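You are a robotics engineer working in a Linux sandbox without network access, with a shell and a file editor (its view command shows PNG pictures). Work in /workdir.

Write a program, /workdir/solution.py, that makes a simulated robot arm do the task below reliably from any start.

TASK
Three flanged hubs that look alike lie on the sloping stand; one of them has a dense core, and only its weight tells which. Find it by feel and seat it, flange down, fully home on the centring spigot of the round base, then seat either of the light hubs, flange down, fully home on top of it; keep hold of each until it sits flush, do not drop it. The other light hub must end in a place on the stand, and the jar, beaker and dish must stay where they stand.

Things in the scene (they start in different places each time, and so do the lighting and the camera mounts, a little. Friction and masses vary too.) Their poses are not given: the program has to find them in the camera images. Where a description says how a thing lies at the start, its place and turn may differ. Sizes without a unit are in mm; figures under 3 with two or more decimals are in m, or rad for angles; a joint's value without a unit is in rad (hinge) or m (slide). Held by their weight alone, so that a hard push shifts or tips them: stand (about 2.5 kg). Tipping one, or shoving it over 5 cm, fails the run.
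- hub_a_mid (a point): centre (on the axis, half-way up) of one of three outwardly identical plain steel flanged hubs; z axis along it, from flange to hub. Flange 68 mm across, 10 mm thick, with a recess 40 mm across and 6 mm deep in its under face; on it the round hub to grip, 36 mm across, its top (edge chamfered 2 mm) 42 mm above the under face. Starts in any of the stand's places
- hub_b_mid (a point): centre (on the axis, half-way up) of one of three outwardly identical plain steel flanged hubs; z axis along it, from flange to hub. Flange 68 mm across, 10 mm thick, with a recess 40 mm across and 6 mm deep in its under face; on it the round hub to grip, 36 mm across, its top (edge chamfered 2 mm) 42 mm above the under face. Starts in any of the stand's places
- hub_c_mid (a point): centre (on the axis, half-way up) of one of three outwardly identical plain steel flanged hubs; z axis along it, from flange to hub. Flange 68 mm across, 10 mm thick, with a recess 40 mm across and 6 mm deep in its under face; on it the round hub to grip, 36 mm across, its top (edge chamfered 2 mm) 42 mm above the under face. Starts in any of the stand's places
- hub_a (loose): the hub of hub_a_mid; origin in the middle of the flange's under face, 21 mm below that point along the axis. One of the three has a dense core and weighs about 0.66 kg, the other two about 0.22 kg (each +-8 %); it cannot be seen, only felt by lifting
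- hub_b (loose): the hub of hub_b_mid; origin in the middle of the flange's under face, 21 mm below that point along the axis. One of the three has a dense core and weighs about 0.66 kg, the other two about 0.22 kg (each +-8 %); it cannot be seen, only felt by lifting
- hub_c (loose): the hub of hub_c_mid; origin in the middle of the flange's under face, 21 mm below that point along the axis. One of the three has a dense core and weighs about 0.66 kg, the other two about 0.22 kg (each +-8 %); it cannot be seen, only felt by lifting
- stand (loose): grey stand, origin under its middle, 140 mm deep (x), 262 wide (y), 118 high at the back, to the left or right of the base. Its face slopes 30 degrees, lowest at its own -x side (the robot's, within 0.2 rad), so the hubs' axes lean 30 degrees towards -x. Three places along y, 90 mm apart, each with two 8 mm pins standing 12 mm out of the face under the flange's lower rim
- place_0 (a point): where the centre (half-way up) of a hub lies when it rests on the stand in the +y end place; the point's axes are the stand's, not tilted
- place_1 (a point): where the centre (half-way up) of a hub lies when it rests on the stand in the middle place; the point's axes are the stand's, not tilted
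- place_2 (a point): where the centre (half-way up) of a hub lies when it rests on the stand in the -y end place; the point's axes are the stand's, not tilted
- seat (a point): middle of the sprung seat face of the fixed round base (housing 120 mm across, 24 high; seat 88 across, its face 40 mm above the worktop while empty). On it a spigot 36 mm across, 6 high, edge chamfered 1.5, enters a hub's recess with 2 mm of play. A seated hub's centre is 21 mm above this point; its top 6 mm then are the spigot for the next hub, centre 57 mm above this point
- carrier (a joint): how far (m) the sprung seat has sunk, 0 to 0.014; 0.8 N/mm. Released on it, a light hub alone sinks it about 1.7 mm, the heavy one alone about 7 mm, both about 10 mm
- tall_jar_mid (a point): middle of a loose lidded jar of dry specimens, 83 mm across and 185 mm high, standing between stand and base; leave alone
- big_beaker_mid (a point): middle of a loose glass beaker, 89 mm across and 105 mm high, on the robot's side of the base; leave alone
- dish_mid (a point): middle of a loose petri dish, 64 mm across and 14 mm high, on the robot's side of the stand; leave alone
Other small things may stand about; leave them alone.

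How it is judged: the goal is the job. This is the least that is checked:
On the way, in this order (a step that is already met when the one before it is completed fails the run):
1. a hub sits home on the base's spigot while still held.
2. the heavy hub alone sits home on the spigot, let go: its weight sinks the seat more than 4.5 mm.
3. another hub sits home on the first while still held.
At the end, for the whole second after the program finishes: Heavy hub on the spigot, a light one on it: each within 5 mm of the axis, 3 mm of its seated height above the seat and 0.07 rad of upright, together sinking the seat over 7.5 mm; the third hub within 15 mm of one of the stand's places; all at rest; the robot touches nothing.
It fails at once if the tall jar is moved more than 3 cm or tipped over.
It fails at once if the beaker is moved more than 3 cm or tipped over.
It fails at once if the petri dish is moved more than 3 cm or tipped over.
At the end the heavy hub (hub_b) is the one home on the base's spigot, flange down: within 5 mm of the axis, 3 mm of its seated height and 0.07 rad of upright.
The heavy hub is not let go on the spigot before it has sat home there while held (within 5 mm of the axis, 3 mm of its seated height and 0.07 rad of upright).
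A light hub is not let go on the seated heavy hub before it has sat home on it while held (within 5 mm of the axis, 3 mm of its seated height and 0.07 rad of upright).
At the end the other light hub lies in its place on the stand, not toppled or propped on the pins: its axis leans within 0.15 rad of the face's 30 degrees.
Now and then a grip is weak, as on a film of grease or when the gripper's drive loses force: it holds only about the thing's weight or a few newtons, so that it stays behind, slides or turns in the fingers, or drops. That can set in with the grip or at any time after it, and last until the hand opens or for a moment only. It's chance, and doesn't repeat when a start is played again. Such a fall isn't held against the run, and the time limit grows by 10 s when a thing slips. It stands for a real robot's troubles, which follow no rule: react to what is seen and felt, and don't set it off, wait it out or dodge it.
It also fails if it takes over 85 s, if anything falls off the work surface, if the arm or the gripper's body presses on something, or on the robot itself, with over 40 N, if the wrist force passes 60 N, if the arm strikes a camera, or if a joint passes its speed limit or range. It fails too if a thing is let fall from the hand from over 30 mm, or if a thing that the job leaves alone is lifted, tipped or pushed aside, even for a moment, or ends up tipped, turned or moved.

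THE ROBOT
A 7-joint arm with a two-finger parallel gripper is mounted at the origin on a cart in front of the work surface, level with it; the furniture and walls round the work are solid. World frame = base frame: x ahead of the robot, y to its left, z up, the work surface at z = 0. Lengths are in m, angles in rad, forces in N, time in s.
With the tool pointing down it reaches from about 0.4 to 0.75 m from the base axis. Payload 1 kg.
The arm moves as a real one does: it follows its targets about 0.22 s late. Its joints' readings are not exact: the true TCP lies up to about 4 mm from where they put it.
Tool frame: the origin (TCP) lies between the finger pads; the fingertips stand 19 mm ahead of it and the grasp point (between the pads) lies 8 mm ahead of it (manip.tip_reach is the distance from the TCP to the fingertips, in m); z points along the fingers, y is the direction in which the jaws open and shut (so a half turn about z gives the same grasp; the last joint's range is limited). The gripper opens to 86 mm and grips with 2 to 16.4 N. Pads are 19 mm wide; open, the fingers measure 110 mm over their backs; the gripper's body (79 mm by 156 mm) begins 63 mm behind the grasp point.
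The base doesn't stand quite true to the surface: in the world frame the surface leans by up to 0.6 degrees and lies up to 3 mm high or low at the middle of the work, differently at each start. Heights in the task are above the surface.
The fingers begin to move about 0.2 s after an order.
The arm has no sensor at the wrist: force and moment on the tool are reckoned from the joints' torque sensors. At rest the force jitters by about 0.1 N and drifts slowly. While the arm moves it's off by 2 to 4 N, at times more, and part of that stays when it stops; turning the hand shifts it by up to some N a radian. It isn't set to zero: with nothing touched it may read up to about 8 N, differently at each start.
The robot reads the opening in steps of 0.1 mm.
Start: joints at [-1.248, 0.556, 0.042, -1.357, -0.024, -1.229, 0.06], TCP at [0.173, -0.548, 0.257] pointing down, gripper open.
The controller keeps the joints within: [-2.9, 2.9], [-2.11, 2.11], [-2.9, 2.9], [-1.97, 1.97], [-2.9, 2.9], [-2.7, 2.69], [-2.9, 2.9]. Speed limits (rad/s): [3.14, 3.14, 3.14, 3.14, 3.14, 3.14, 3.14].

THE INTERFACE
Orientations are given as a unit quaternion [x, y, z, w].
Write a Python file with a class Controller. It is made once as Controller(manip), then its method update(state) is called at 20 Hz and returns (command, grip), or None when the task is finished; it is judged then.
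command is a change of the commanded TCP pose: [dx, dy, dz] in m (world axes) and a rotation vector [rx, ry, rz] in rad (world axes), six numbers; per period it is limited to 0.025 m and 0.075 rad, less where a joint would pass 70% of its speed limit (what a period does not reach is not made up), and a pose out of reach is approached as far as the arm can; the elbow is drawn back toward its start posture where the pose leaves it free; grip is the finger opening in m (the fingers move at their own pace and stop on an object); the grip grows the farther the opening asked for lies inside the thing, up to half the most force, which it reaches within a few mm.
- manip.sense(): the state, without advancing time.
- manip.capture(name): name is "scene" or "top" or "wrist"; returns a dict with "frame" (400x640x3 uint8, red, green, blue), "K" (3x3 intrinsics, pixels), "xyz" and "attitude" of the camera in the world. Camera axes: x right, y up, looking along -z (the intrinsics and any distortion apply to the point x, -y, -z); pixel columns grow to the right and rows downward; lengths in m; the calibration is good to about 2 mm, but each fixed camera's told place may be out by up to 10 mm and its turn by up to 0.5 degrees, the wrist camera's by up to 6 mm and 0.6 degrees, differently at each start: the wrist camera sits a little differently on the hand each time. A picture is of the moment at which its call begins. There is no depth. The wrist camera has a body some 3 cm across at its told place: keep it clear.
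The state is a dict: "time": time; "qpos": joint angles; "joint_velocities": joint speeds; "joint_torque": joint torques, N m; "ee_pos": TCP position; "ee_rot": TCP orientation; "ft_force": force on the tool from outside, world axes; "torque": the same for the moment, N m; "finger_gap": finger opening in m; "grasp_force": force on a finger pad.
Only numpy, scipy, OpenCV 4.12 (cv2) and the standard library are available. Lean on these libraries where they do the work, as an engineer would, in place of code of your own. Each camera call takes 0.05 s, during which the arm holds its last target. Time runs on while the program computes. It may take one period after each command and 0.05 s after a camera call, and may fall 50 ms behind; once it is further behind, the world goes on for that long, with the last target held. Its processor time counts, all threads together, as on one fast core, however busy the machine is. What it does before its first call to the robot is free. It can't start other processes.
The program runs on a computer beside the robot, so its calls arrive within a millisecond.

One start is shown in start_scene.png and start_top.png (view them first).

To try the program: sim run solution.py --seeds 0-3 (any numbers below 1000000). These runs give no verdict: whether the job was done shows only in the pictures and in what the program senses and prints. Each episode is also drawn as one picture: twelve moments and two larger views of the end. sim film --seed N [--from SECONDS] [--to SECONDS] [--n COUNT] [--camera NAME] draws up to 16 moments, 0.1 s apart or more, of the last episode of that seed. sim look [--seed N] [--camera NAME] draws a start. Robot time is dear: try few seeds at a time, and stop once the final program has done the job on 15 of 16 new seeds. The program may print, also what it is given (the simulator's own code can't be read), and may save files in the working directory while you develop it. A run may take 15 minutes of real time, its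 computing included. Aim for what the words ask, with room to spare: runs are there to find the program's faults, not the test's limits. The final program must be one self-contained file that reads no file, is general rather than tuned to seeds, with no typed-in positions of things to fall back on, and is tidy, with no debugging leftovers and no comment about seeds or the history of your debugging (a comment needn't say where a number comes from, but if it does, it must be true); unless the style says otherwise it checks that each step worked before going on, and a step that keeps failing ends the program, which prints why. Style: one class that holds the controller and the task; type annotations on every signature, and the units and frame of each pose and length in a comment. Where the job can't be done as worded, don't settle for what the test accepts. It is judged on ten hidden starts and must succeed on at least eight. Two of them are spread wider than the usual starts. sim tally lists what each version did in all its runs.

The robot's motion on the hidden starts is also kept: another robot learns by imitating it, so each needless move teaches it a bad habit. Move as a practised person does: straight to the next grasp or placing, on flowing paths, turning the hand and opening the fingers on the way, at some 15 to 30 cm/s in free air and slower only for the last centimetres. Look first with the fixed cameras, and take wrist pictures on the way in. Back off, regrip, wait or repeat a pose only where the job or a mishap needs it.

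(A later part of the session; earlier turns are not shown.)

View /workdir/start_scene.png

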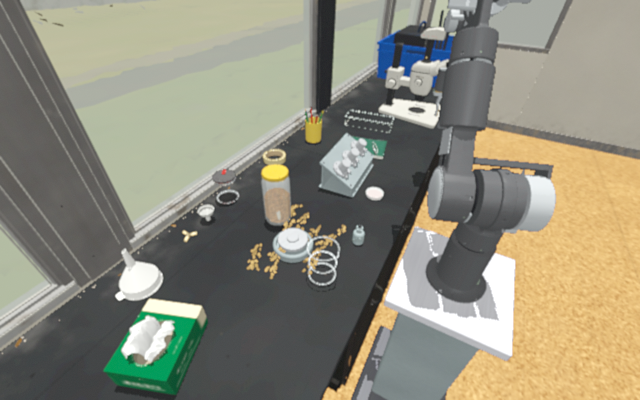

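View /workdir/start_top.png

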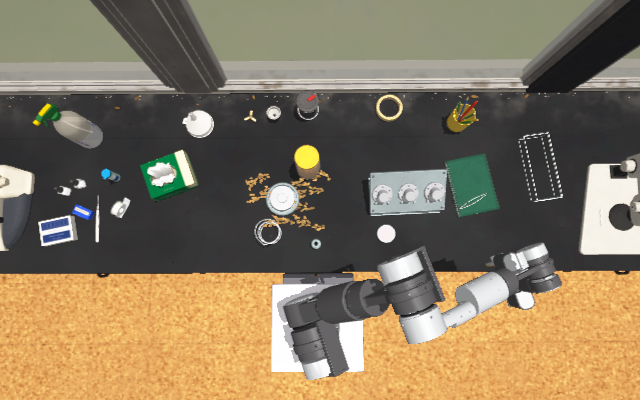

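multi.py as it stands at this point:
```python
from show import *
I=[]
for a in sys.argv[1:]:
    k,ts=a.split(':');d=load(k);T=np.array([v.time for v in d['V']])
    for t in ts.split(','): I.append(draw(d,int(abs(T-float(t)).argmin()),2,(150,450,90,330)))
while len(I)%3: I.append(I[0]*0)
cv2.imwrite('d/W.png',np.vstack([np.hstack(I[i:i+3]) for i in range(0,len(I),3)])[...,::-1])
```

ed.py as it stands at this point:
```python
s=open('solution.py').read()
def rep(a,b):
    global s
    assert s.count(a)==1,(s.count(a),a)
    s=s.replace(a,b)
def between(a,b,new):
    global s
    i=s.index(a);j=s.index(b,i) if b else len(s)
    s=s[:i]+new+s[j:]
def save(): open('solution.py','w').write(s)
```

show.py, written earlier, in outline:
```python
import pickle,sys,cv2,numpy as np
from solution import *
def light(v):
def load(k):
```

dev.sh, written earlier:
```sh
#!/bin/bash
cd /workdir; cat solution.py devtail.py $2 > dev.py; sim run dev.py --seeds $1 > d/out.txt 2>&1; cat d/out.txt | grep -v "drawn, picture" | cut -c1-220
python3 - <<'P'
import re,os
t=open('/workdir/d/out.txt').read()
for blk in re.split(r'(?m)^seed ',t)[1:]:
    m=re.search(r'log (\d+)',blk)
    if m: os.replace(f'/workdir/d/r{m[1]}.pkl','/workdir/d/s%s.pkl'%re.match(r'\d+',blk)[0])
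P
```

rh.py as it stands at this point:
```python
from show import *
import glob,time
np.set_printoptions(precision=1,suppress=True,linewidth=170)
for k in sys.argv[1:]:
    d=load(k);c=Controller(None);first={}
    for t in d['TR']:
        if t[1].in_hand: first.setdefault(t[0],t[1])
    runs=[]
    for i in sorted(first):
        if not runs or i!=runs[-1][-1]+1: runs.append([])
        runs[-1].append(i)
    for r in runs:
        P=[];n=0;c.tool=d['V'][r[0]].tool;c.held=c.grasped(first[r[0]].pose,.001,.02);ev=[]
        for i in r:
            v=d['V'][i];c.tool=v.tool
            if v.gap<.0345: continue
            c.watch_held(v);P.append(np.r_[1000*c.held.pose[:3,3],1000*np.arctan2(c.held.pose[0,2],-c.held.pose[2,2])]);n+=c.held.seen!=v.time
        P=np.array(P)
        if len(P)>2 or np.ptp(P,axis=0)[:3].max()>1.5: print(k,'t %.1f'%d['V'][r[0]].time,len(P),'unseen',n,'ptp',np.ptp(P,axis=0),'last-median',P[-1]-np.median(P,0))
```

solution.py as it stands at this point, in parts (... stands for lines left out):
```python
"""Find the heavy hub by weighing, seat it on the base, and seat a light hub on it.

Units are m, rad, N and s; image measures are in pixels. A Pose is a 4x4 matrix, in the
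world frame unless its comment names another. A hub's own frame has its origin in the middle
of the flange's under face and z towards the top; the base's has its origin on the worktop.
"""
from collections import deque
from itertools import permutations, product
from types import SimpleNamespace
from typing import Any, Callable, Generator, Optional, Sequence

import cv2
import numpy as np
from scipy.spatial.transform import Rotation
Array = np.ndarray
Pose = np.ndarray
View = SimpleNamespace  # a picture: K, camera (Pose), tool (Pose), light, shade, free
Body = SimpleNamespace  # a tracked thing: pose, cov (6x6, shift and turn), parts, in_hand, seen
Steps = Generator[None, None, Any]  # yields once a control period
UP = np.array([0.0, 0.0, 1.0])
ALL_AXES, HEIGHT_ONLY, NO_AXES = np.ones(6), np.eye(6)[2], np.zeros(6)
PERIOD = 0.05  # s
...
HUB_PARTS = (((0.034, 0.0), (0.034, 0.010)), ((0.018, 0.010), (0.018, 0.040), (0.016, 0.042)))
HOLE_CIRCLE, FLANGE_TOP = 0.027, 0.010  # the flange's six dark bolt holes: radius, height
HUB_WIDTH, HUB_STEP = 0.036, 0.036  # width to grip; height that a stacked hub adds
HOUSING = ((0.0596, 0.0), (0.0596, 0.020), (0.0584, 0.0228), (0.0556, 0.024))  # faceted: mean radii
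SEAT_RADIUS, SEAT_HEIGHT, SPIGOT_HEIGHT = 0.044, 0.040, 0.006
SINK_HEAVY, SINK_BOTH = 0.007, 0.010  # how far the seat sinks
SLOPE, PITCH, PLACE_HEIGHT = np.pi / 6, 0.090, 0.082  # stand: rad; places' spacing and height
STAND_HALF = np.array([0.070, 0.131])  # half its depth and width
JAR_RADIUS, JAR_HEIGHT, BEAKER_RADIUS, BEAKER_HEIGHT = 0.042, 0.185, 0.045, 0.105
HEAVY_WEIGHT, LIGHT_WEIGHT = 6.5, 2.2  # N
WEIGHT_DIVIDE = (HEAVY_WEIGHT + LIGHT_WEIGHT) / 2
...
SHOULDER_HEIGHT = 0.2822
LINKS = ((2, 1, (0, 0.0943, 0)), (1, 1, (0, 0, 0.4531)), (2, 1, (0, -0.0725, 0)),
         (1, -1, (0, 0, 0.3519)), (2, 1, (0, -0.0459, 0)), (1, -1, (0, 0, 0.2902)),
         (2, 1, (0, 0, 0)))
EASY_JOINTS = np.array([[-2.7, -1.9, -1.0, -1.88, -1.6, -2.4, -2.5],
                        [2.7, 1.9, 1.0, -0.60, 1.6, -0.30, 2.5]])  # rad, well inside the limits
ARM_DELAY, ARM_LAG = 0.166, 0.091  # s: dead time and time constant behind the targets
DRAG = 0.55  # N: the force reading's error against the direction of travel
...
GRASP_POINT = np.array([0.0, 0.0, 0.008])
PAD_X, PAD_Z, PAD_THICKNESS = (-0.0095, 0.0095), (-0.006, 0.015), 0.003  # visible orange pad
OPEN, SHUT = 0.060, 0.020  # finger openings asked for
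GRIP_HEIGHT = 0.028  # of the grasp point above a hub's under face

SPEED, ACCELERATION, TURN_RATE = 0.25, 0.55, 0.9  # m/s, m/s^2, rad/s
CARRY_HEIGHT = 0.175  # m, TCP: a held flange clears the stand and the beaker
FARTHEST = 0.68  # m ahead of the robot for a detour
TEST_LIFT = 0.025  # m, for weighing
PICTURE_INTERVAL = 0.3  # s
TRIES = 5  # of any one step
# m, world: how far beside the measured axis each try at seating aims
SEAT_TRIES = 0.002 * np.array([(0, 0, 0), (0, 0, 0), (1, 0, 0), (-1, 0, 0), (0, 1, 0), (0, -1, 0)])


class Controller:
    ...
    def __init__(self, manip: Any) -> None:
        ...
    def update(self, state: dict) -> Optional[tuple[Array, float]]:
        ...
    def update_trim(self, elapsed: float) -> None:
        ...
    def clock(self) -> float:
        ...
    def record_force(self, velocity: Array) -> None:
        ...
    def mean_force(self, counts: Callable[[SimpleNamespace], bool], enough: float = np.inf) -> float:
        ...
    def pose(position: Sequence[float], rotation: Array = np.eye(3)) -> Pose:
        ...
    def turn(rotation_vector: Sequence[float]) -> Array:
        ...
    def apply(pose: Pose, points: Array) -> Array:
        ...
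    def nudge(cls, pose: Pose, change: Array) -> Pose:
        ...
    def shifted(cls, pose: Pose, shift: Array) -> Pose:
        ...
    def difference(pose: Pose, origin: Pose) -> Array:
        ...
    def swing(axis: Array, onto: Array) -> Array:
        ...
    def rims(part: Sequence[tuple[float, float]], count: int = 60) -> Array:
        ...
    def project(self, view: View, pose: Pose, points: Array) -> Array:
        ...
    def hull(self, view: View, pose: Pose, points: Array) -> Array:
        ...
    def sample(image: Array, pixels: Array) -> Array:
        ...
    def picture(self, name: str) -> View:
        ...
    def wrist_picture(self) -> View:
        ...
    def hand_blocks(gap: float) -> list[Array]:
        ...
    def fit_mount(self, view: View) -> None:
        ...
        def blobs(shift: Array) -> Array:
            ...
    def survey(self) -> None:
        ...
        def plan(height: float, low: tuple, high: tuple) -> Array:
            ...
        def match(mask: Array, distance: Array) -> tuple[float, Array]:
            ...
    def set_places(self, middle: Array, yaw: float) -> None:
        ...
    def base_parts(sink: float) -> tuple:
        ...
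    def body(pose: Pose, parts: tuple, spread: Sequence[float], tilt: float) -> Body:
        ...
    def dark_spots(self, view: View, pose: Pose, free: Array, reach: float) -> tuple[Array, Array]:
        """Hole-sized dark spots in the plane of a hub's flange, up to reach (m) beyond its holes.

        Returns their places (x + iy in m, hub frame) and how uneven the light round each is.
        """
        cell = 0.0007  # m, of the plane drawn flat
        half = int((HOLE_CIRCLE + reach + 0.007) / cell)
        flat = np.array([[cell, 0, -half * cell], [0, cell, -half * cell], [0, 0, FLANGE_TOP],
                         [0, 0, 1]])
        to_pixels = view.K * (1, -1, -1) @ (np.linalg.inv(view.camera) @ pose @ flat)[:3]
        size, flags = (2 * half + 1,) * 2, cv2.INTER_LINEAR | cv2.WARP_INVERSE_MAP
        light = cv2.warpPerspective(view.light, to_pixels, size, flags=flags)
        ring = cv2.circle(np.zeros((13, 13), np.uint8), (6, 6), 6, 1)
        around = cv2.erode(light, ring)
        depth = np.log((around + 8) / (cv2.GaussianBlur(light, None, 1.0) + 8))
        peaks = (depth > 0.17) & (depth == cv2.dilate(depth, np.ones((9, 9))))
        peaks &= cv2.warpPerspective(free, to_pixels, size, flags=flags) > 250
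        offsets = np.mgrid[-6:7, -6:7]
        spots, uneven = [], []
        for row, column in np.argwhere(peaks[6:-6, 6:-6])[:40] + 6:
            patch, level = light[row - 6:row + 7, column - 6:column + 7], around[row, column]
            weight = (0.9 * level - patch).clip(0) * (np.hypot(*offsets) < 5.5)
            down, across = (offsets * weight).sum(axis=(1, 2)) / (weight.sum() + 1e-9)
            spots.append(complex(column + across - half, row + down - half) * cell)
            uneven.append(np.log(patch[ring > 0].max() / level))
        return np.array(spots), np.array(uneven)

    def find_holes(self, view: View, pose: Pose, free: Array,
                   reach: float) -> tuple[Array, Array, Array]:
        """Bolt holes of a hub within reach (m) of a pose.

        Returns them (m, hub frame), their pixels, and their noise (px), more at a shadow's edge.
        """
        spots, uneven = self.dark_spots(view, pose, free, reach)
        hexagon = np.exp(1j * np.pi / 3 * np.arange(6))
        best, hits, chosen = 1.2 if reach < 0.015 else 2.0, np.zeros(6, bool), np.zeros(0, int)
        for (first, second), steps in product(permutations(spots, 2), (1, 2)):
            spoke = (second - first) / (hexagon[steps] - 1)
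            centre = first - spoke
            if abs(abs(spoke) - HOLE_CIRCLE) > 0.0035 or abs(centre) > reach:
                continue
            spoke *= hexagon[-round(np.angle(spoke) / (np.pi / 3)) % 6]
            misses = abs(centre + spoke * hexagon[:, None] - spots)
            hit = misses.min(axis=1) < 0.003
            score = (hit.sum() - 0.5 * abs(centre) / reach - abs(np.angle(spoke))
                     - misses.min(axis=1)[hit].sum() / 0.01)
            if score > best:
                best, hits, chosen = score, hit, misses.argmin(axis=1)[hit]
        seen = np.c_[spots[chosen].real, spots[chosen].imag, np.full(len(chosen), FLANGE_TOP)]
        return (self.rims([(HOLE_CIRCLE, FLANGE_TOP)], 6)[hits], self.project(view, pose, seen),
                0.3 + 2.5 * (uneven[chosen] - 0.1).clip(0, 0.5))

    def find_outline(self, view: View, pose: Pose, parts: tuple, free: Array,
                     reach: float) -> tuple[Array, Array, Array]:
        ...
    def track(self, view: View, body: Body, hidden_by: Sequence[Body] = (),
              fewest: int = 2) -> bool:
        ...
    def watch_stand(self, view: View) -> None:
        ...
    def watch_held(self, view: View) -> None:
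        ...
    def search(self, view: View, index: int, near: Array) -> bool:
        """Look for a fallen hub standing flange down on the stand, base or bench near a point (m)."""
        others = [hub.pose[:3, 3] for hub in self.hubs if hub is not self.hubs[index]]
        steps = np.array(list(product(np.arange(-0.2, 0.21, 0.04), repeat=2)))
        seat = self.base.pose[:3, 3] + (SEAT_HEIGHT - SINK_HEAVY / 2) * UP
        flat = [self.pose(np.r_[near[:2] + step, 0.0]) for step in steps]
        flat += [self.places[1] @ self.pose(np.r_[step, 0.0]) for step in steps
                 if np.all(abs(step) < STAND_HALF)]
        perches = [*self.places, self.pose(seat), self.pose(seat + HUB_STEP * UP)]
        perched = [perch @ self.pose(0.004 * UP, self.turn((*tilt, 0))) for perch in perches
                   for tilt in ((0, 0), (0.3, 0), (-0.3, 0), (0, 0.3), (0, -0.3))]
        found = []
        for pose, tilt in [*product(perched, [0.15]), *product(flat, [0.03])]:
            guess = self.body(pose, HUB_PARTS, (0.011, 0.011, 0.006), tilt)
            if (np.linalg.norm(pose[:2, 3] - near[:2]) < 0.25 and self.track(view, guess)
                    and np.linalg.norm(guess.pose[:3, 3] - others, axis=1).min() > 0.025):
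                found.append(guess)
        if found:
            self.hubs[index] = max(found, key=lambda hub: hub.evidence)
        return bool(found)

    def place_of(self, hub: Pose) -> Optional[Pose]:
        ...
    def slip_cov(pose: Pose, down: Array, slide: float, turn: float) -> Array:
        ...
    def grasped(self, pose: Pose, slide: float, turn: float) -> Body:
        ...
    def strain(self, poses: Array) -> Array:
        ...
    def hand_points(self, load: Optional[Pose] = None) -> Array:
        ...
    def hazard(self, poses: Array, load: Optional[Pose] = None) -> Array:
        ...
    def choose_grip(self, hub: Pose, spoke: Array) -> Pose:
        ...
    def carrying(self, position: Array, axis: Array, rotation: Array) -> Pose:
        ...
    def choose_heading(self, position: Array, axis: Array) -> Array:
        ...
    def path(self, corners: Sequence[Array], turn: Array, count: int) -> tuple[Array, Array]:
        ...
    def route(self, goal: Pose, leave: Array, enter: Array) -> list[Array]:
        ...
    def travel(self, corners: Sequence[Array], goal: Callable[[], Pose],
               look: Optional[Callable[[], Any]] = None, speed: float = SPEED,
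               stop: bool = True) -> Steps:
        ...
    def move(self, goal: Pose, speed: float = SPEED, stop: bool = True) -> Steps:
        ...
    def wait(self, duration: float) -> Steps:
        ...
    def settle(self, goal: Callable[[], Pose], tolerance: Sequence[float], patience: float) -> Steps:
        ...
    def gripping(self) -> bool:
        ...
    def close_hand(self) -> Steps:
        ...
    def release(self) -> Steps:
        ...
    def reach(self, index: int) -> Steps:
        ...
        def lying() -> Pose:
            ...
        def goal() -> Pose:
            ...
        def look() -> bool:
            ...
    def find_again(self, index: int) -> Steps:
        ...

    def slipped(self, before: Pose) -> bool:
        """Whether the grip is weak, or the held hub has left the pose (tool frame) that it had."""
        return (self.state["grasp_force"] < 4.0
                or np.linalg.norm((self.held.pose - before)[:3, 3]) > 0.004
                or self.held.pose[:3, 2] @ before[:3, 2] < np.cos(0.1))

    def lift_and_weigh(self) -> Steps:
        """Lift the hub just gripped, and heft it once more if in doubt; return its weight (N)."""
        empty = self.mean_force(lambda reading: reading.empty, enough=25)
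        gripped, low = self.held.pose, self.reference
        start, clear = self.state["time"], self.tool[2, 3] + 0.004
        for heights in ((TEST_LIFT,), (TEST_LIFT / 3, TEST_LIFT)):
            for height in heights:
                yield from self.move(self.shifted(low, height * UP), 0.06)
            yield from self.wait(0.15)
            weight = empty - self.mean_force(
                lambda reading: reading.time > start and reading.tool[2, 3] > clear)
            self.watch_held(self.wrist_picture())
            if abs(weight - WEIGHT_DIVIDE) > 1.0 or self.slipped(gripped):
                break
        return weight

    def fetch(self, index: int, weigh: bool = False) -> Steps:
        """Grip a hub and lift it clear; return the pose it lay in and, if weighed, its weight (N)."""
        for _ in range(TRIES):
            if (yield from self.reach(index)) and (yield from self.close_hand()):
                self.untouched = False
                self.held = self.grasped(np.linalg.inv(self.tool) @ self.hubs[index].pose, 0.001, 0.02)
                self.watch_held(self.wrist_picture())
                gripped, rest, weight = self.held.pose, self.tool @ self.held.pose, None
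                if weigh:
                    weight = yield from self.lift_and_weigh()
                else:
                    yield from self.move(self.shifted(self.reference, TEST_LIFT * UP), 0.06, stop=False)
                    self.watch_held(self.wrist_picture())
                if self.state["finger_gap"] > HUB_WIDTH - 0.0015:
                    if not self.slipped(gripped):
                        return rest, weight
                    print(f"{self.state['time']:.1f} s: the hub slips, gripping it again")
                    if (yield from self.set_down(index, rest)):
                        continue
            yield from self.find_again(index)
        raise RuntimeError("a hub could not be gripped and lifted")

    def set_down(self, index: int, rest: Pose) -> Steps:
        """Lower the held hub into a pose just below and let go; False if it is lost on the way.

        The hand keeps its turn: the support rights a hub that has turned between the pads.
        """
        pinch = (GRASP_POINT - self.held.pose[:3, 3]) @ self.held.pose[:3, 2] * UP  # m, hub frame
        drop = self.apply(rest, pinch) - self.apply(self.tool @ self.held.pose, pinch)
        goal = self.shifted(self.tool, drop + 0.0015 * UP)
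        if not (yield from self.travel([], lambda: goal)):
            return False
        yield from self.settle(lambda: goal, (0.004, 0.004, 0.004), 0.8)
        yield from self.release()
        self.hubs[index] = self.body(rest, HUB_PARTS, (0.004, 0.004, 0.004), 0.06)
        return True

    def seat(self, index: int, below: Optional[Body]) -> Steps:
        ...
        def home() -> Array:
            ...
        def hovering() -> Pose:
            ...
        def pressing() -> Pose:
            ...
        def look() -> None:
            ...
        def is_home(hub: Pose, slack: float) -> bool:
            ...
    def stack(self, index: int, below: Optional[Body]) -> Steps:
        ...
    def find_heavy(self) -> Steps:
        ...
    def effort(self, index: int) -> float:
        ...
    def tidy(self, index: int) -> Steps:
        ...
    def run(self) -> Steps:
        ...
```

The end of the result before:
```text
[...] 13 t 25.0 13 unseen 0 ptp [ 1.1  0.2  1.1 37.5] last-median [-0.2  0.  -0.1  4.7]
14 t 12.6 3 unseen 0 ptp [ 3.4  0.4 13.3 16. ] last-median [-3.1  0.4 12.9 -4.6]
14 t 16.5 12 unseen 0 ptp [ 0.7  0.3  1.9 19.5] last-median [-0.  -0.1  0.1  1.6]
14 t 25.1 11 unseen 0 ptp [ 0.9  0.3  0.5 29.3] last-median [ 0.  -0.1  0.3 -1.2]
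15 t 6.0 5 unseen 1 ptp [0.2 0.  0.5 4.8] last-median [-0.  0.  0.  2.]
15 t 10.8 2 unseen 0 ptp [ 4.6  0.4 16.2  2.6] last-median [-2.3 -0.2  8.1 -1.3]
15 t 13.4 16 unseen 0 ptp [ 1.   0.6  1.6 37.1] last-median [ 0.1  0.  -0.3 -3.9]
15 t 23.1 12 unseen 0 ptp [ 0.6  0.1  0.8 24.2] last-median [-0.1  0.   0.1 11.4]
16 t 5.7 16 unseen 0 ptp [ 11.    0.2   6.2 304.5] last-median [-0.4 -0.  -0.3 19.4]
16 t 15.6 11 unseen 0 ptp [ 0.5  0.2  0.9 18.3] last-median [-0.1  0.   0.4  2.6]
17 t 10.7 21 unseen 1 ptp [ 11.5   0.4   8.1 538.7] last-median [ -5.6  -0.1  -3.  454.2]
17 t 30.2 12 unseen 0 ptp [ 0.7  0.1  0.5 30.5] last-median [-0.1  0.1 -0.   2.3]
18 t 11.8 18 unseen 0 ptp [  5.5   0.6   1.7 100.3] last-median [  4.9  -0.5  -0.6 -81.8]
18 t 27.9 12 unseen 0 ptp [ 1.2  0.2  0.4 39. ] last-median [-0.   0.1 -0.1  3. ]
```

```bash
cd /workdir; sed -i 's/^        P=np.array(P)$/        P=np.array(P)\n        if len(sys.argv)<9 and len(P)>9 and np.ptp(P[:,3])>50: print(P[:,[0,2,3]].T)/' rh.py; python3 rh.py 9 7 6 4 17 18; python3 multi.py 9:30.4,31.0,31.6,32.2,32.8,33.6
```

View /workdir/d/W.png

```text
9 t 12.2 6 unseen 1 ptp [1.5 0.1 2.  9.7] last-median [-0.1  0.   0.1  2.9]
9 t 17.9 2 unseen 0 ptp [ 0.2  0.  20.  21.9] last-median [-0.1  0.  10.  10.9]
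9 t 20.5 11 unseen 0 ptp [ 0.4  0.1  0.7 31.5] last-median [-0.2  0.  -0.2  4.5]
[[  -0.9    0.7    1.4    1.8    2.1    2.1    2.     2.     2.     2.1    2.2    2.4    2.3]
 [  35.3   34.5   34.3   34.1   34.    34.1   34.2   34.3   34.3   34.3   34.3   34.3   34.2]
 [ -66.3  -99.3 -120.3 -133.4 -144.2 -147.7 -147.3 -146.1 -147.  -150.6 -156.8 -162.9 -163.3]]
9 t 30.4 13 unseen 0 ptp [ 3.2  0.1  1.3 96.9] last-median [  0.3   0.   -0.1 -16.2]
[[-1.6 -2.6 -3.  -3.2 -3.2 -3.1 -3.1 -3.3 -3.4 -3.5 -3.3 -3.2 -3.1 -3.2]
 [36.4 36.8 36.9 37.  37.  36.9 36.8 36.7 36.7 36.7 36.8 36.8 36.8 36.8]
 [30.6 56.7 69.1 77.8 79.1 76.3 78.9 86.  89.  91.7 87.  82.9 76.6 79. ]]
7 t 3.7 14 unseen 0 ptp [ 1.9  0.1  0.6 61.1] last-median [ 0.  -0.1 -0.   0. ]
7 t 13.5 11 unseen 0 ptp [ 0.7  0.2  0.2 36.7] last-median [-0.   0.  -0.2  0.1]
[[  2.5   2.    1.8   1.7   1.6   1.3   1.1   1.1   1.1   1.1   1.2   1.3   1.4   0.9]
 [ 36.3  37.3  37.6  37.8  37.8  37.9  37.9  37.9  37.8  37.7  37.7  37.6  37.5  37.2]
 [-90.4 -82.  -77.  -73.6 -71.  -53.7 -43.9 -38.6 -34.5 -32.  -33.3 -37.4 -40.2 -29.2]]
6 t 8.7 14 unseen 0 ptp [ 1.6  0.1  1.5 61.2] last-median [-0.4  0.1 -0.5 12.8]
6 t 18.7 14 unseen 0 ptp [ 0.7  0.2  0.9 22.9] last-median [-0.   0.  -0.   3.2]
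4 t 6.0 2 unseen 0 ptp [ 2.9  0.   5.3 17.2] last-median [ 1.5 -0.   2.7 -8.6]
4 t 36.1 14 unseen 0 ptp [ 0.7  0.5  0.7 32.4] last-median [ 0.2 -0.1 -0.2 -3.3]
[[   5.6    5.6    5.6    5.5    5.3    4.9    4.8    4.7    4.5    4.5    4.7    4.8    4.9    4.7]
 [  34.3   34.4   34.4   34.5   34.5   34.7   34.9   34.8   34.9   34.9   34.8   34.7   34.7   34.6]
 [-167.5 -166.5 -165.6 -164.7 -155.5 -138.9 -129.6 -123.8 -114.4 -114.7 -119.2 -123.3 -127.9 -124.9]]
4 t 46.2 14 unseen 0 ptp [ 1.2  0.1  0.6 53.1] last-median [-0.1  0.  -0.1  3.8]
[[   0.5    0.9    1.1    1.2    1.4    1.2    1.1    1.1    1.1    1.2    1.3    1.2   -1.9   -1.7    2.9    2.8    2.8   -8.6   -8.5   -7.9   -4.5]
 [  35.7   35.7   35.8   35.8   35.8   35.9   36.    35.9   36.    35.9   35.9   35.9   37.9   37.8   38.6   38.5   38.5   30.7   30.6   30.5   32.9]
 [ -77.9  -83.9  -89.1  -94.4 -102.5  -92.1  -87.8  -85.8  -84.6  -86.7  -89.4  -88.5  -22.3  -28.8  -66.4  -61.2  -61.2  422.7  417.3  436.2  370.3]]
17 t 10.7 21 unseen 1 ptp [ 11.5   0.4   8.1 538.7] last-median [ -5.6  -0.1  -3.  454.2]
17 t 30.2 12 unseen 0 ptp [ 0.7  0.1  0.5 30.5] last-median [-0.1  0.1 -0.   2.3]
[[  12.1   12.6   12.7   12.6   12.6   12.5   12.4   12.4   12.4   12.3   12.2   12.    11.9   14.6   15.1   16.4   16.6   17.4]
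 [  33.1   33.5   33.8   34.    34.1   34.3   34.4   34.5   34.5   34.5   34.4   34.2   34.1   33.3   32.8   32.9   33.    33.4]
 [-452.7 -465.4 -463.4 -462.6 -461.  -458.2 -456.3 -456.8 -454.  -450.  -448.4 -444.7 -441.1 -497.8 -513.3 -535.2 -532.1 -541.4]]
18 t 11.8 18 unseen 0 ptp [  5.5   0.6   1.7 100.3] last-median [  4.9  -0.5  -0.6 -81.8]
18 t 27.9 12 unseen 0 ptp [ 1.2  0.2  0.4 39. ] last-median [-0.   0.1 -0.1  3. ]
```

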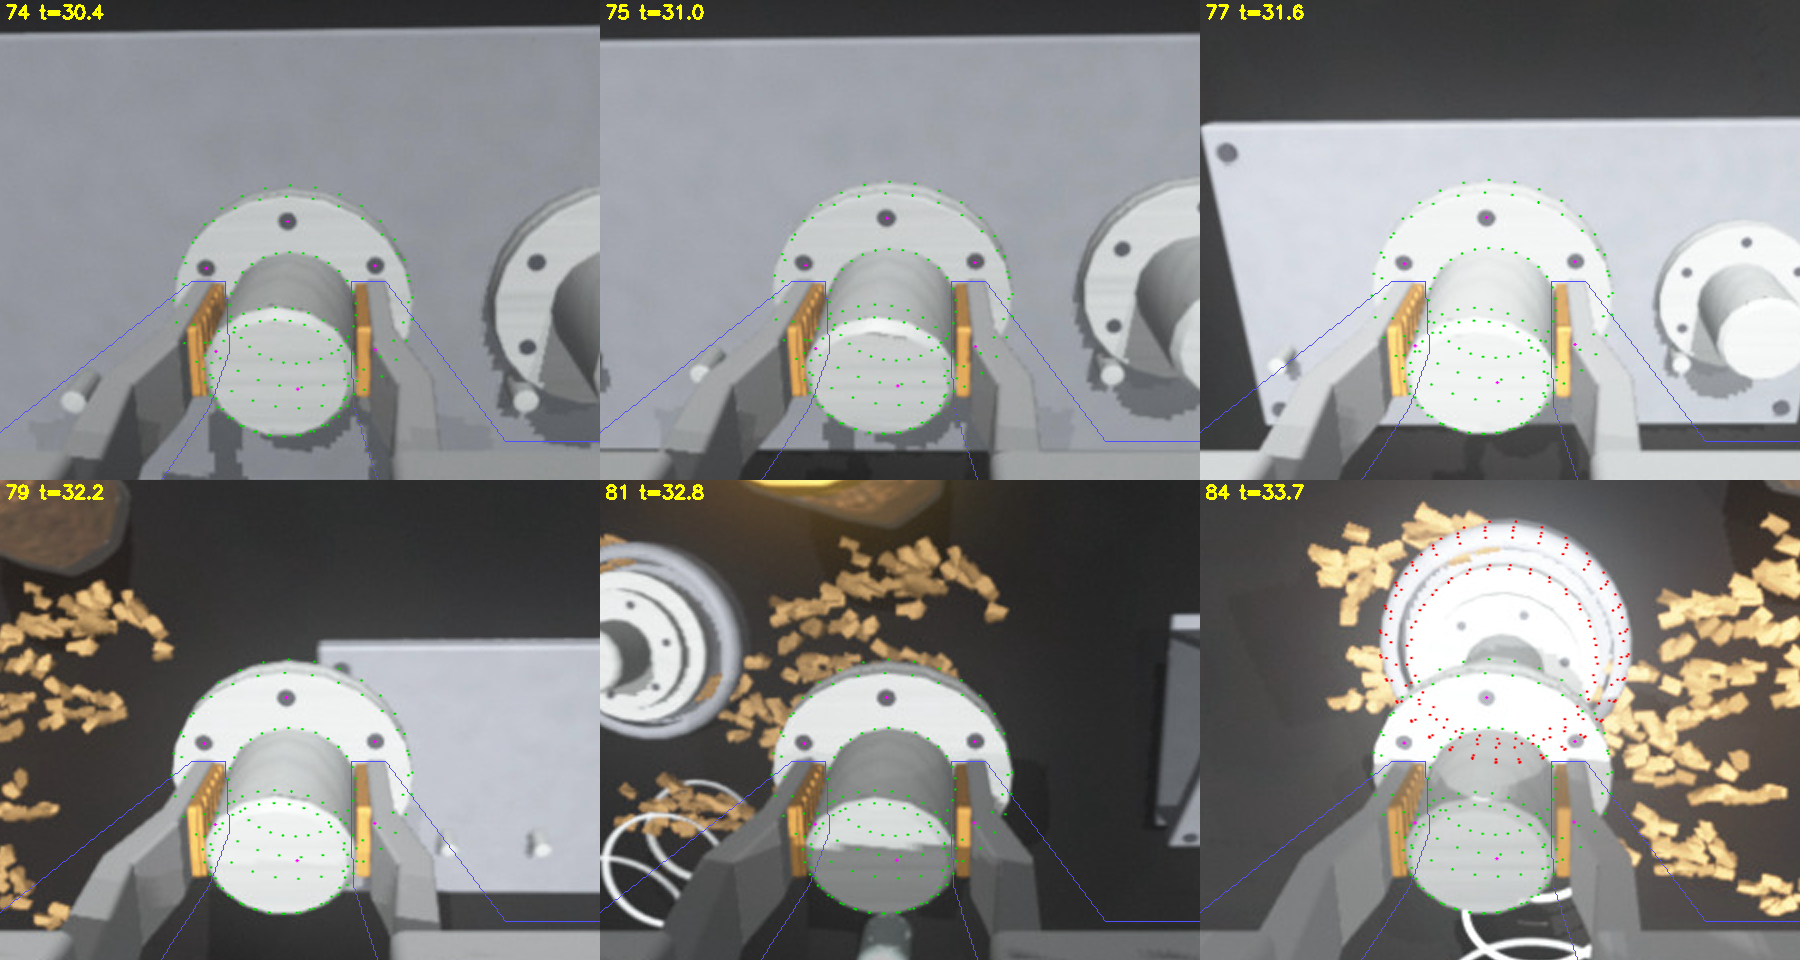

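```bash
cd /workdir; python3 - <<'E'
from ed import *
rep('''    def lift_and_weigh(self) -> Steps:
        """Lift the hub just gripped, and heft it once more if in doubt; return its weight (N)."""''','''    def lift_and_weigh(self, lift: Array) -> Steps:
        """Lift (m, world) the hub just gripped, again if in doubt; return its weight (N)."""''')
rep("""        for heights in ((TEST_LIFT,), (TEST_LIFT / 3, TEST_LIFT)):
            for height in heights:
                yield from self.move(self.shifted(low, height * UP), 0.06)
""","""        for shares in ((1.0,), (0.3, 1.0)):
            for share in shares:
                yield from self.move(self.shifted(low, share * lift), 0.06)
""")
rep("""                if weigh:
                    weight = yield from self.lift_and_weigh()
                else:
                    yield from self.move(self.shifted(self.reference, TEST_LIFT * UP), 0.06, stop=False)
""","""                lift = TEST_LIFT * (1.4 * UP - 0.4 * rest[:3, 2])  # up, and away from the pins
                if weigh:
                    weight = yield from self.lift_and_weigh(lift)
                else:
                    yield from self.move(self.shifted(self.reference, lift), 0.06, stop=False)
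""")
rep("TEST_LIFT = 0.025","TEST_LIFT = 0.024")
rep("[:3, 3]) > 0.004\n                or self.held.pose[:3, 2] @ before[:3, 2] < np.cos(0.1))","[:3, 3]) > 0.0045\n                or self.held.pose[:3, 2] @ before[:3, 2] < np.cos(0.13))")
save()
E
./dev.sh 17-20; python3 rh.py 17 18 19 20; python3 fp.py 19
```

View /workdir/d/F.png

```text
seed 17: ran (27.24 s, 0.19 s of it while the program computed)
  peaks (forces smoothed over 0.04 s; joint_speed as a share of its limit): {'wrist_N': 7.26, 'joint_speed': 0.27}
  printed:
    7.2 s: the hub from place 0 weighs 2.9 N
    11.4 s: the hub from place 1 weighs 6.8 N
      seat [ 0.7 -1.5 33.7] [0.001 0.002] inhand [ 1.  -0.3 35.5] [-0.08  0.01 -1.  ] ev 2.9 3.4
      seat [ 0.8 -1.1 67. ] [-0.004 -0.001] inhand [ 7.8 -0.1 34.5] [-0.25  0.   -0.97] ev 5.1 3.4
    Done: both hubs are seated and the third lies in its place
    log 23836
seed 18: ran (28.12 s, 0.12 s of it while the program computed)
  peaks (forces smoothed over 0.04 s; joint_speed as a share of its limit): {'wrist_N': 7.19, 'joint_speed': 0.25}
  printed:
    4.2 s: the hub from place 2 weighs 2.5 N
    8.3 s: the hub from place 1 weighs 1.6 N
    12.6 s: the hub from place 0 weighs 6.2 N
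      seat [ 0.2  0.6 33.9] [0.002 0.   ] inhand [11.8  0.3 33.7] [-0.43 -0.01 -0.9 ] ev 4.5 3.5
      seat [ 0.1  1.5 67. ] [0.    0.001] inhand [ 9.4  0.  34.4] [-0.36  0.   -0.93] ev 5.0 3.7
    Done: both hubs are seated and the third lies in its place
    log 90929
seed 19: ran (26.26 s, 0.41 s of it while the program computed)
  peaks (forces smoothed over 0.04 s; joint_speed as a share of its limit): {'wrist_N': 7.57, 'joint_speed': 0.32}
  printed:
    4.6 s: the hub from place 2 weighs 2.3 N
    8.9 s: the hub from place 1 weighs 6.9 N
      seat [ 0.5 -0.2 34.1] [-0.001  0.001] inhand [ 1.6  0.  35. ] [-0.07  0.   -1.  ] ev 4.0 3.1
      seat [ 0.8 -0.5 66.9] [-0.001  0.008] inhand [ 7.3  0.  36. ] [-0.26  0.   -0.96] ev 5.1 3.5
    Done: both hubs are seated and the third lies in its place
    log 6677
seed 20: ran (24.12 s, 0.28 s of it while the program computed)
  peaks (forces smoothed over 0.04 s; joint_speed as a share of its limit): {'wrist_N': 8.22, 'joint_speed': 0.34}
  printed:
    4.3 s: the hub from place 2 weighs 2.4 N
    8.5 s: the hub from place 1 weighs 6.5 N
      seat [ 0.6 -0.9 33.9] [-0.     0.002] inhand [ 2.9 -0.1 36. ] [-0.11  0.   -0.99] ev 4.4 3.2
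      seat [-0.1  0.5 66.8] [-0.001  0.001] inhand [ 9.6 -0.1 35. ] [-0.35  0.   -0.94] ev 4.7 3.4
    Done: both hubs are seated and the third lies in its place
    log 29333
4 run
17 t 10.6 13 unseen 0 ptp [ 0.7  0.1  0.3 15.2] last-median [-0.  -0.   0.   3.2]
17 t 20.2 11 unseen 0 ptp [ 0.8  0.2  0.5 33.7] last-median [ 0.   0.  -0.1  1.2]
18 t 11.8 12 unseen 0 ptp [ 0.6  0.1  0.9 16.6] last-median [-0.3 -0.   0.   9.6]
18 t 21.0 12 unseen 0 ptp [ 0.6  0.2  0.5 23.5] last-median [-0.   0.1 -0.   5.2]
19 t 8.1 15 unseen 0 ptp [ 1.   0.2  0.7 36.8] last-median [-0.  -0.  -0.3  1.2]
19 t 18.4 14 unseen 0 ptp [ 1.3  0.1  2.7 26.2] last-median [ 0.1  0.  -0.  -1.8]
[[   4.6    4.     3.6    3.4    3.2    3.     2.8    2.7    2.6    2.6    2.7    2.9    2.9    2.8]
 [  35.4   35.7   35.8   35.5   36.    36.2   36.2   36.2   36.2   36.2   36.2   36.2   36.1   36. ]
 [-161.5 -151.6 -141.  -129.9 -128.1 -121.  -109.8 -104.8 -101.7 -100.  -103.3 -107.9 -111.  -110.3]]
20 t 7.7 14 unseen 0 ptp [ 2.   0.3  0.8 61.5] last-median [-0.1 -0.  -0.1  0.4]
20 t 17.2 11 unseen 0 ptp [ 0.3  0.2  0.6 10.4] last-median [ 0.1  0.   0.  -1.7]
```

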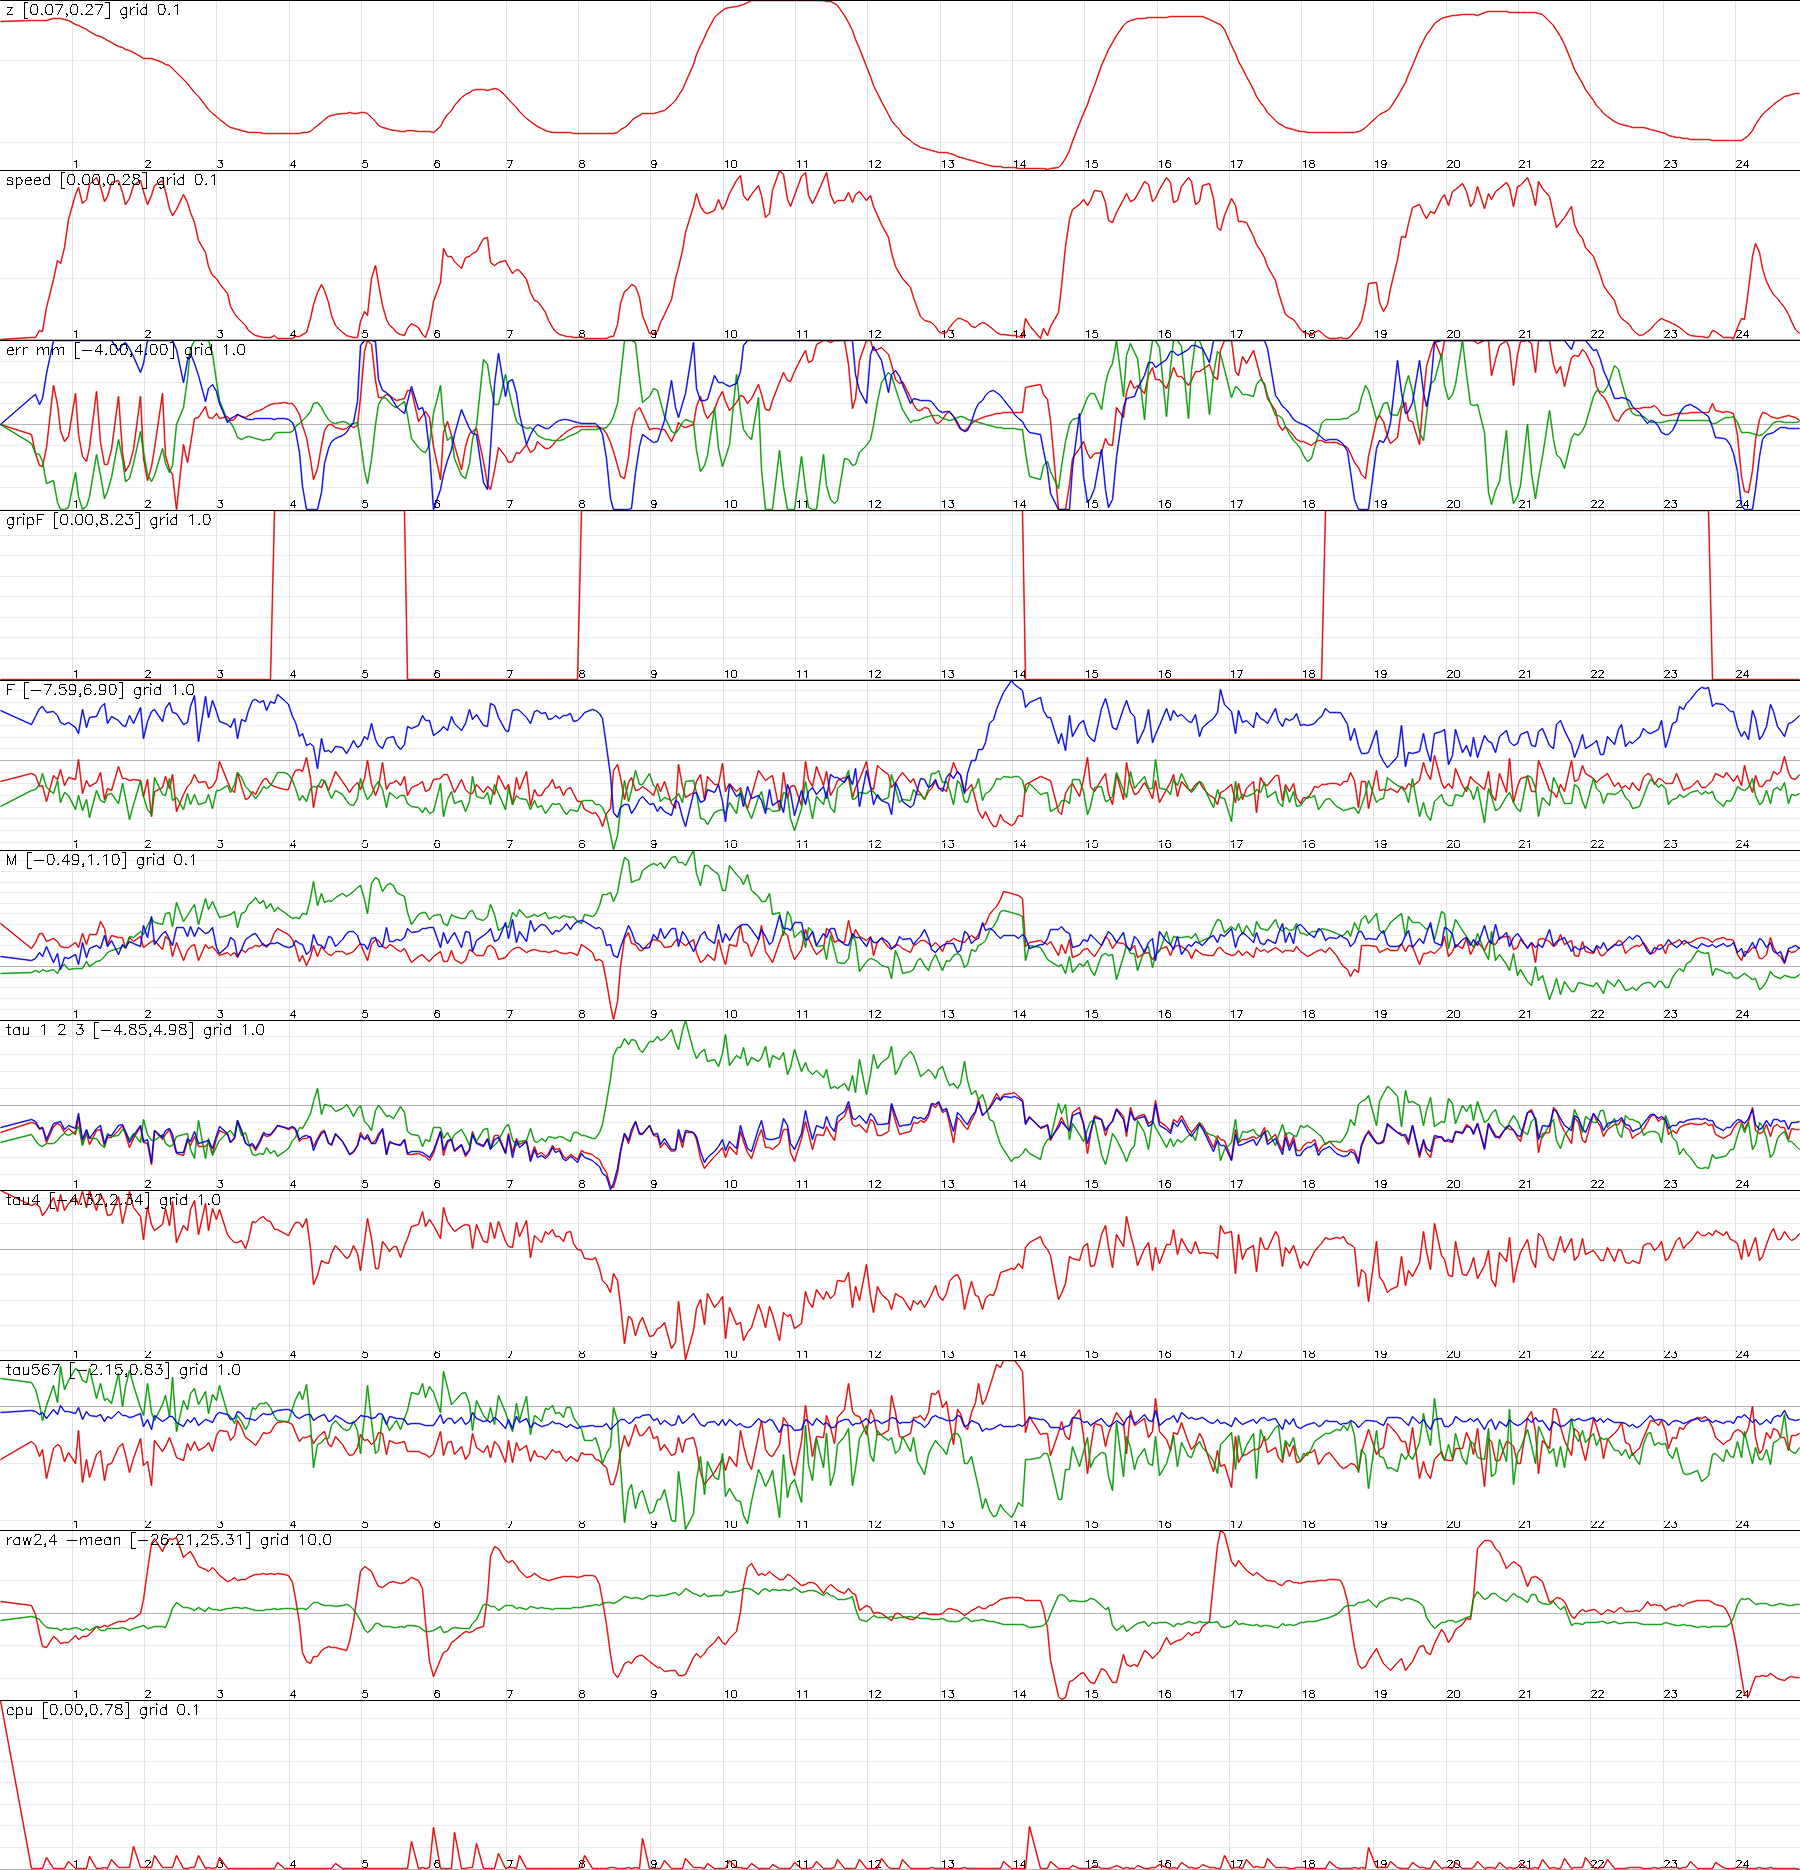

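```bash
cd /workdir; python3 - <<'E'
from ed import *
between("        best, hits, chosen =","        seen = np.c_",'''        hits, chosen = np.zeros(6, bool), np.zeros(0, int)
        spoke = (spots - spots[:, None])[..., None] / (hexagon[1:3] - 1)  # from each pair of spots
        centre = spots[:, None, None] - spoke
        fits = (abs(abs(spoke) - HOLE_CIRCLE) < 0.0035) & (abs(centre) < reach)
        if fits.any():
            spoke, centre = spoke[fits], centre[fits]
            spoke *= hexagon[-np.round(np.angle(spoke) / (np.pi / 3)).astype(int) % 6]
            misses = abs((centre[:, None] + spoke[:, None] * hexagon)[..., None] - spots)
            miss = misses.min(axis=2)
            score = (((miss < 0.003) * (1 - miss / 0.01)).sum(axis=1)
                     - 0.5 * abs(centre) / reach - abs(np.angle(spoke)))
            best = score.argmax()
            if score[best] > (1.2 if reach < 0.015 else 2.0):
                hits = miss[best] < 0.003
                chosen = misses[best].argmin(axis=1)[hits]
''')
rep("return np.array(spots), np.array(uneven)","return np.array(spots, complex), np.array(uneven)")
rep("import permutations, product","import product")
rep("drop + 0.0015 * UP)","drop + 0.002 * (UP - rest[:3, 2]))  # just clear of the pins")
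rep("""< 0.25 and self.track(view, guess)
                    and np""","""< 0.25
                    and self.track(view, guess, fewest=3) and guess.evidence > 2.4
                    and np""")
save()
E
cat > fs.py <<'E'
from show import *
import time
np.set_printoptions(precision=3,suppress=True,linewidth=170)
n=f=0
for k in list(range(8,21)):
    d=load(k);c=Controller(None);c.places=d['places'];c.base=d['base'];V=d['V']
    B=lambda p:c.body(p,HUB_PARTS,(1,1,1),1)
    known=[B(p) for p in c.places]+[B(c.shifted(c.base.pose,h*UP)) for h in (.033,.066)]
    for i,v in enumerate(V):
        if i==0 or v.gap<.05 or v.tool[0,3]<.35 or i%3: continue
        c.hubs=[B(np.eye(4))]+known;t=time.time();r=c.search(v,0,v.tool[:3,3]);n+=1
        if r: f+=1;print(k,'t %.1f'%v.time,c.hubs[0].pose[:3,3],c.hubs[0].pose[:3,2],round(c.hubs[0].evidence,1),'%.2fs'%(time.time()-t))
print(n,f)
E
python3 fs.py; cat > drop3.py <<'E'

_B2=Controller
class Controller(_B2):
    """Test only: lets the hub go on the way down to the base."""
    def update(s,st):
        r=super().update(st)
        if r is None: return r
        if not hasattr(s,'done'): s.done={}
        n=len(s.on_stand)
        if n<3 and n not in s.done and s.held is not None:
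            h=(s.tool@s.held.pose-s.base.pose)[:3,3]
            if np.linalg.norm(h[:2])<.06 and h[2]<(.033 if n==2 else .066)+.04+(s.key%7)*.01:
                s.done[n]=st['time']+.3; print('DROP at',round(st['time'],1),h.round(3))
        if n in s.done and st['time']<s.done[n]: return r[0],0.0385
        return r
    def search(s,v,i,near):
        r=super().search(v,i,near);h=s.hubs[i];print('  search',r,(h.pose-s.base.pose)[:3,3].round(3),h.pose[:3,2].round(2),round(h.evidence,1));return r
E
./dev.sh 21-23 drop3.py; ls -t pics | head -3
```

```text
seed 21: ran (33.95 s, 0.85 s of it while the program computed)
  peaks (forces smoothed over 0.04 s; joint_speed as a share of its limit): {'wrist_N': 6.98, 'joint_speed': 0.45}
  printed:
    6.8 s: the hub slips, gripping it again
    9.6 s: the hub from place 0 weighs 1.5 N
    13.8 s: the hub from place 1 weighs 6.5 N
    DROP at 16.3 [0.001 0.008 0.117]
    18.0 s: looking for a hub that got away
      search True [0.003 0.    0.034] [-0.    0.02  1.  ] 5.7
      seat [ 1.2 -1.4 34. ] [-0.004  0.002] inhand [-0.4  0.1 38.5] [ 0.01  0.   -1.  ] ev 3.0 3.8
    DROP at 27.8 [0.002 0.058 0.142]
    28.5 s: looking for a hub that got away
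      search False [-0.006  0.374  0.079] [-0.49  0.09  0.87] 6.1
      search False [-0.006  0.374  0.079] [-0.49  0.09  0.87] 6.1
      search False [-0.006  0.374  0.079] [-0.49  0.09  0.87] 6.1
    Stopped: a hub is lost: it is nowhere to be seen standing on its flange
    log 46471
seed 22: ran (55.39 s, 1.79 s of it while the program computed)
  peaks (forces smoothed over 0.04 s; joint_speed as a share of its limit): {'wrist_N': 7.43, 'joint_speed': 0.42}
  printed:
    4.3 s: the hub from place 2 weighs 1.4 N
    8.5 s: the hub from place 1 weighs 6.7 N
    DROP at 11.3 [ 0.008 -0.006  0.12 ]
    13.0 s: looking for a hub that got away
      search True [-0.001  0.001  0.034] [-0.01  0.    1.  ] 3.9
      seat [ 2.   1.3 33.7] [ 0.    -0.005] inhand [-0.2  0.1 36.3] [ 0.02 -0.   -1.  ] ev 2.9 3.4
    DROP at 24.3 [ 0.005 -0.001  0.15 ]
    25.4 s: looking for a hub that got away
      search False [-0.001 -0.352  0.083] [-0.5  -0.03  0.87] 6.5
      search True [ 0.015 -0.011  0.074] [0.14 0.32 0.93] 4.5
    30.7 s: looking for a hub that got away
      search True [-0.025 -0.11  -0.003] [ 0. -0.  1.] 3.7
    35.2 s: looking for a hub that got away
      search False [-0.026 -0.111 -0.005] [ 0.01 -0.    1.  ] 2.2
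      search False [-0.026 -0.111 -0.005] [ 0.01 -0.    1.  ] 2.2
      search True [ 0.005 -0.012  0.076] [0.12 0.27 0.95] 3.5
    43.1 s: looking for a hub that got away
      search False [ 0.008 -0.002  0.067] [0.18 0.26 0.95] 2.0
      search True [0.012 0.006 0.063] [-0.1  -0.21  0.97] 2.7
    48.3 s: the hub slips, gripping it again
      seat [ 1.1  0.6 43.5] [ 0.06  -0.216] inhand [-2.5  3.6 50.6] [ 0.04 -0.02 -1.  ] ev 2.5 3.3
      seat [ 2.8  0.6 66.9] [-0.001  0.   ] inhand [-0.3 -0.1 38.4] [-0.    0.01 -1.  ] ev 4.3 3.0
    Done: both hubs are seated and the third lies in its place
    log 39163
seed 23: ran (21.37 s, 0.17 s of it while the program computed)
  peaks (forces smoothed over 0.04 s; joint_speed as a share of its limit): {'wrist_N': 48.83, 'joint_speed': 0.28}
  printed:
    7.0 s: the hub from place 0 weighs 2.6 N
    11.2 s: the hub from place 1 weighs 1.8 N
    15.6 s: the hub from place 2 weighs 5.4 N
    DROP at 18.2 [0.003 0.003 0.096]
    Stopped: the hand has run into something
    log 9558
3 run
film_40_23.png
film_40_22.png
film_40_21.png
Traceback (most recent call last):
  File "/workdir/fs.py", line 8, in <module>
    known=[B(p) for p in c.places]+[B(c.shifted(c.base.pose,h*UP)) for h in (.033,.066)]
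           ~^^^
  File "/workdir/fs.py", line 7, in <lambda>
    B=lambda p:c.body(p,HUB_PARTS,(1,1,1),1)
               ~~~~~~^^^^^^^^^^^^^^^^^^^^^^^
  File "/workdir/solution.py", line 333, in body
    cov[3:, 3:] += np.outer(pose[:3, 2], pose[:3, 2]) * (0.3 if parts is HUB_PARTS else 0) ** 2
numpy._core._exceptions._UFuncOutputCastingError: Cannot cast ufunc 'add' output from dtype('float64') to dtype('int64') with casting rule 'same_kind'
```

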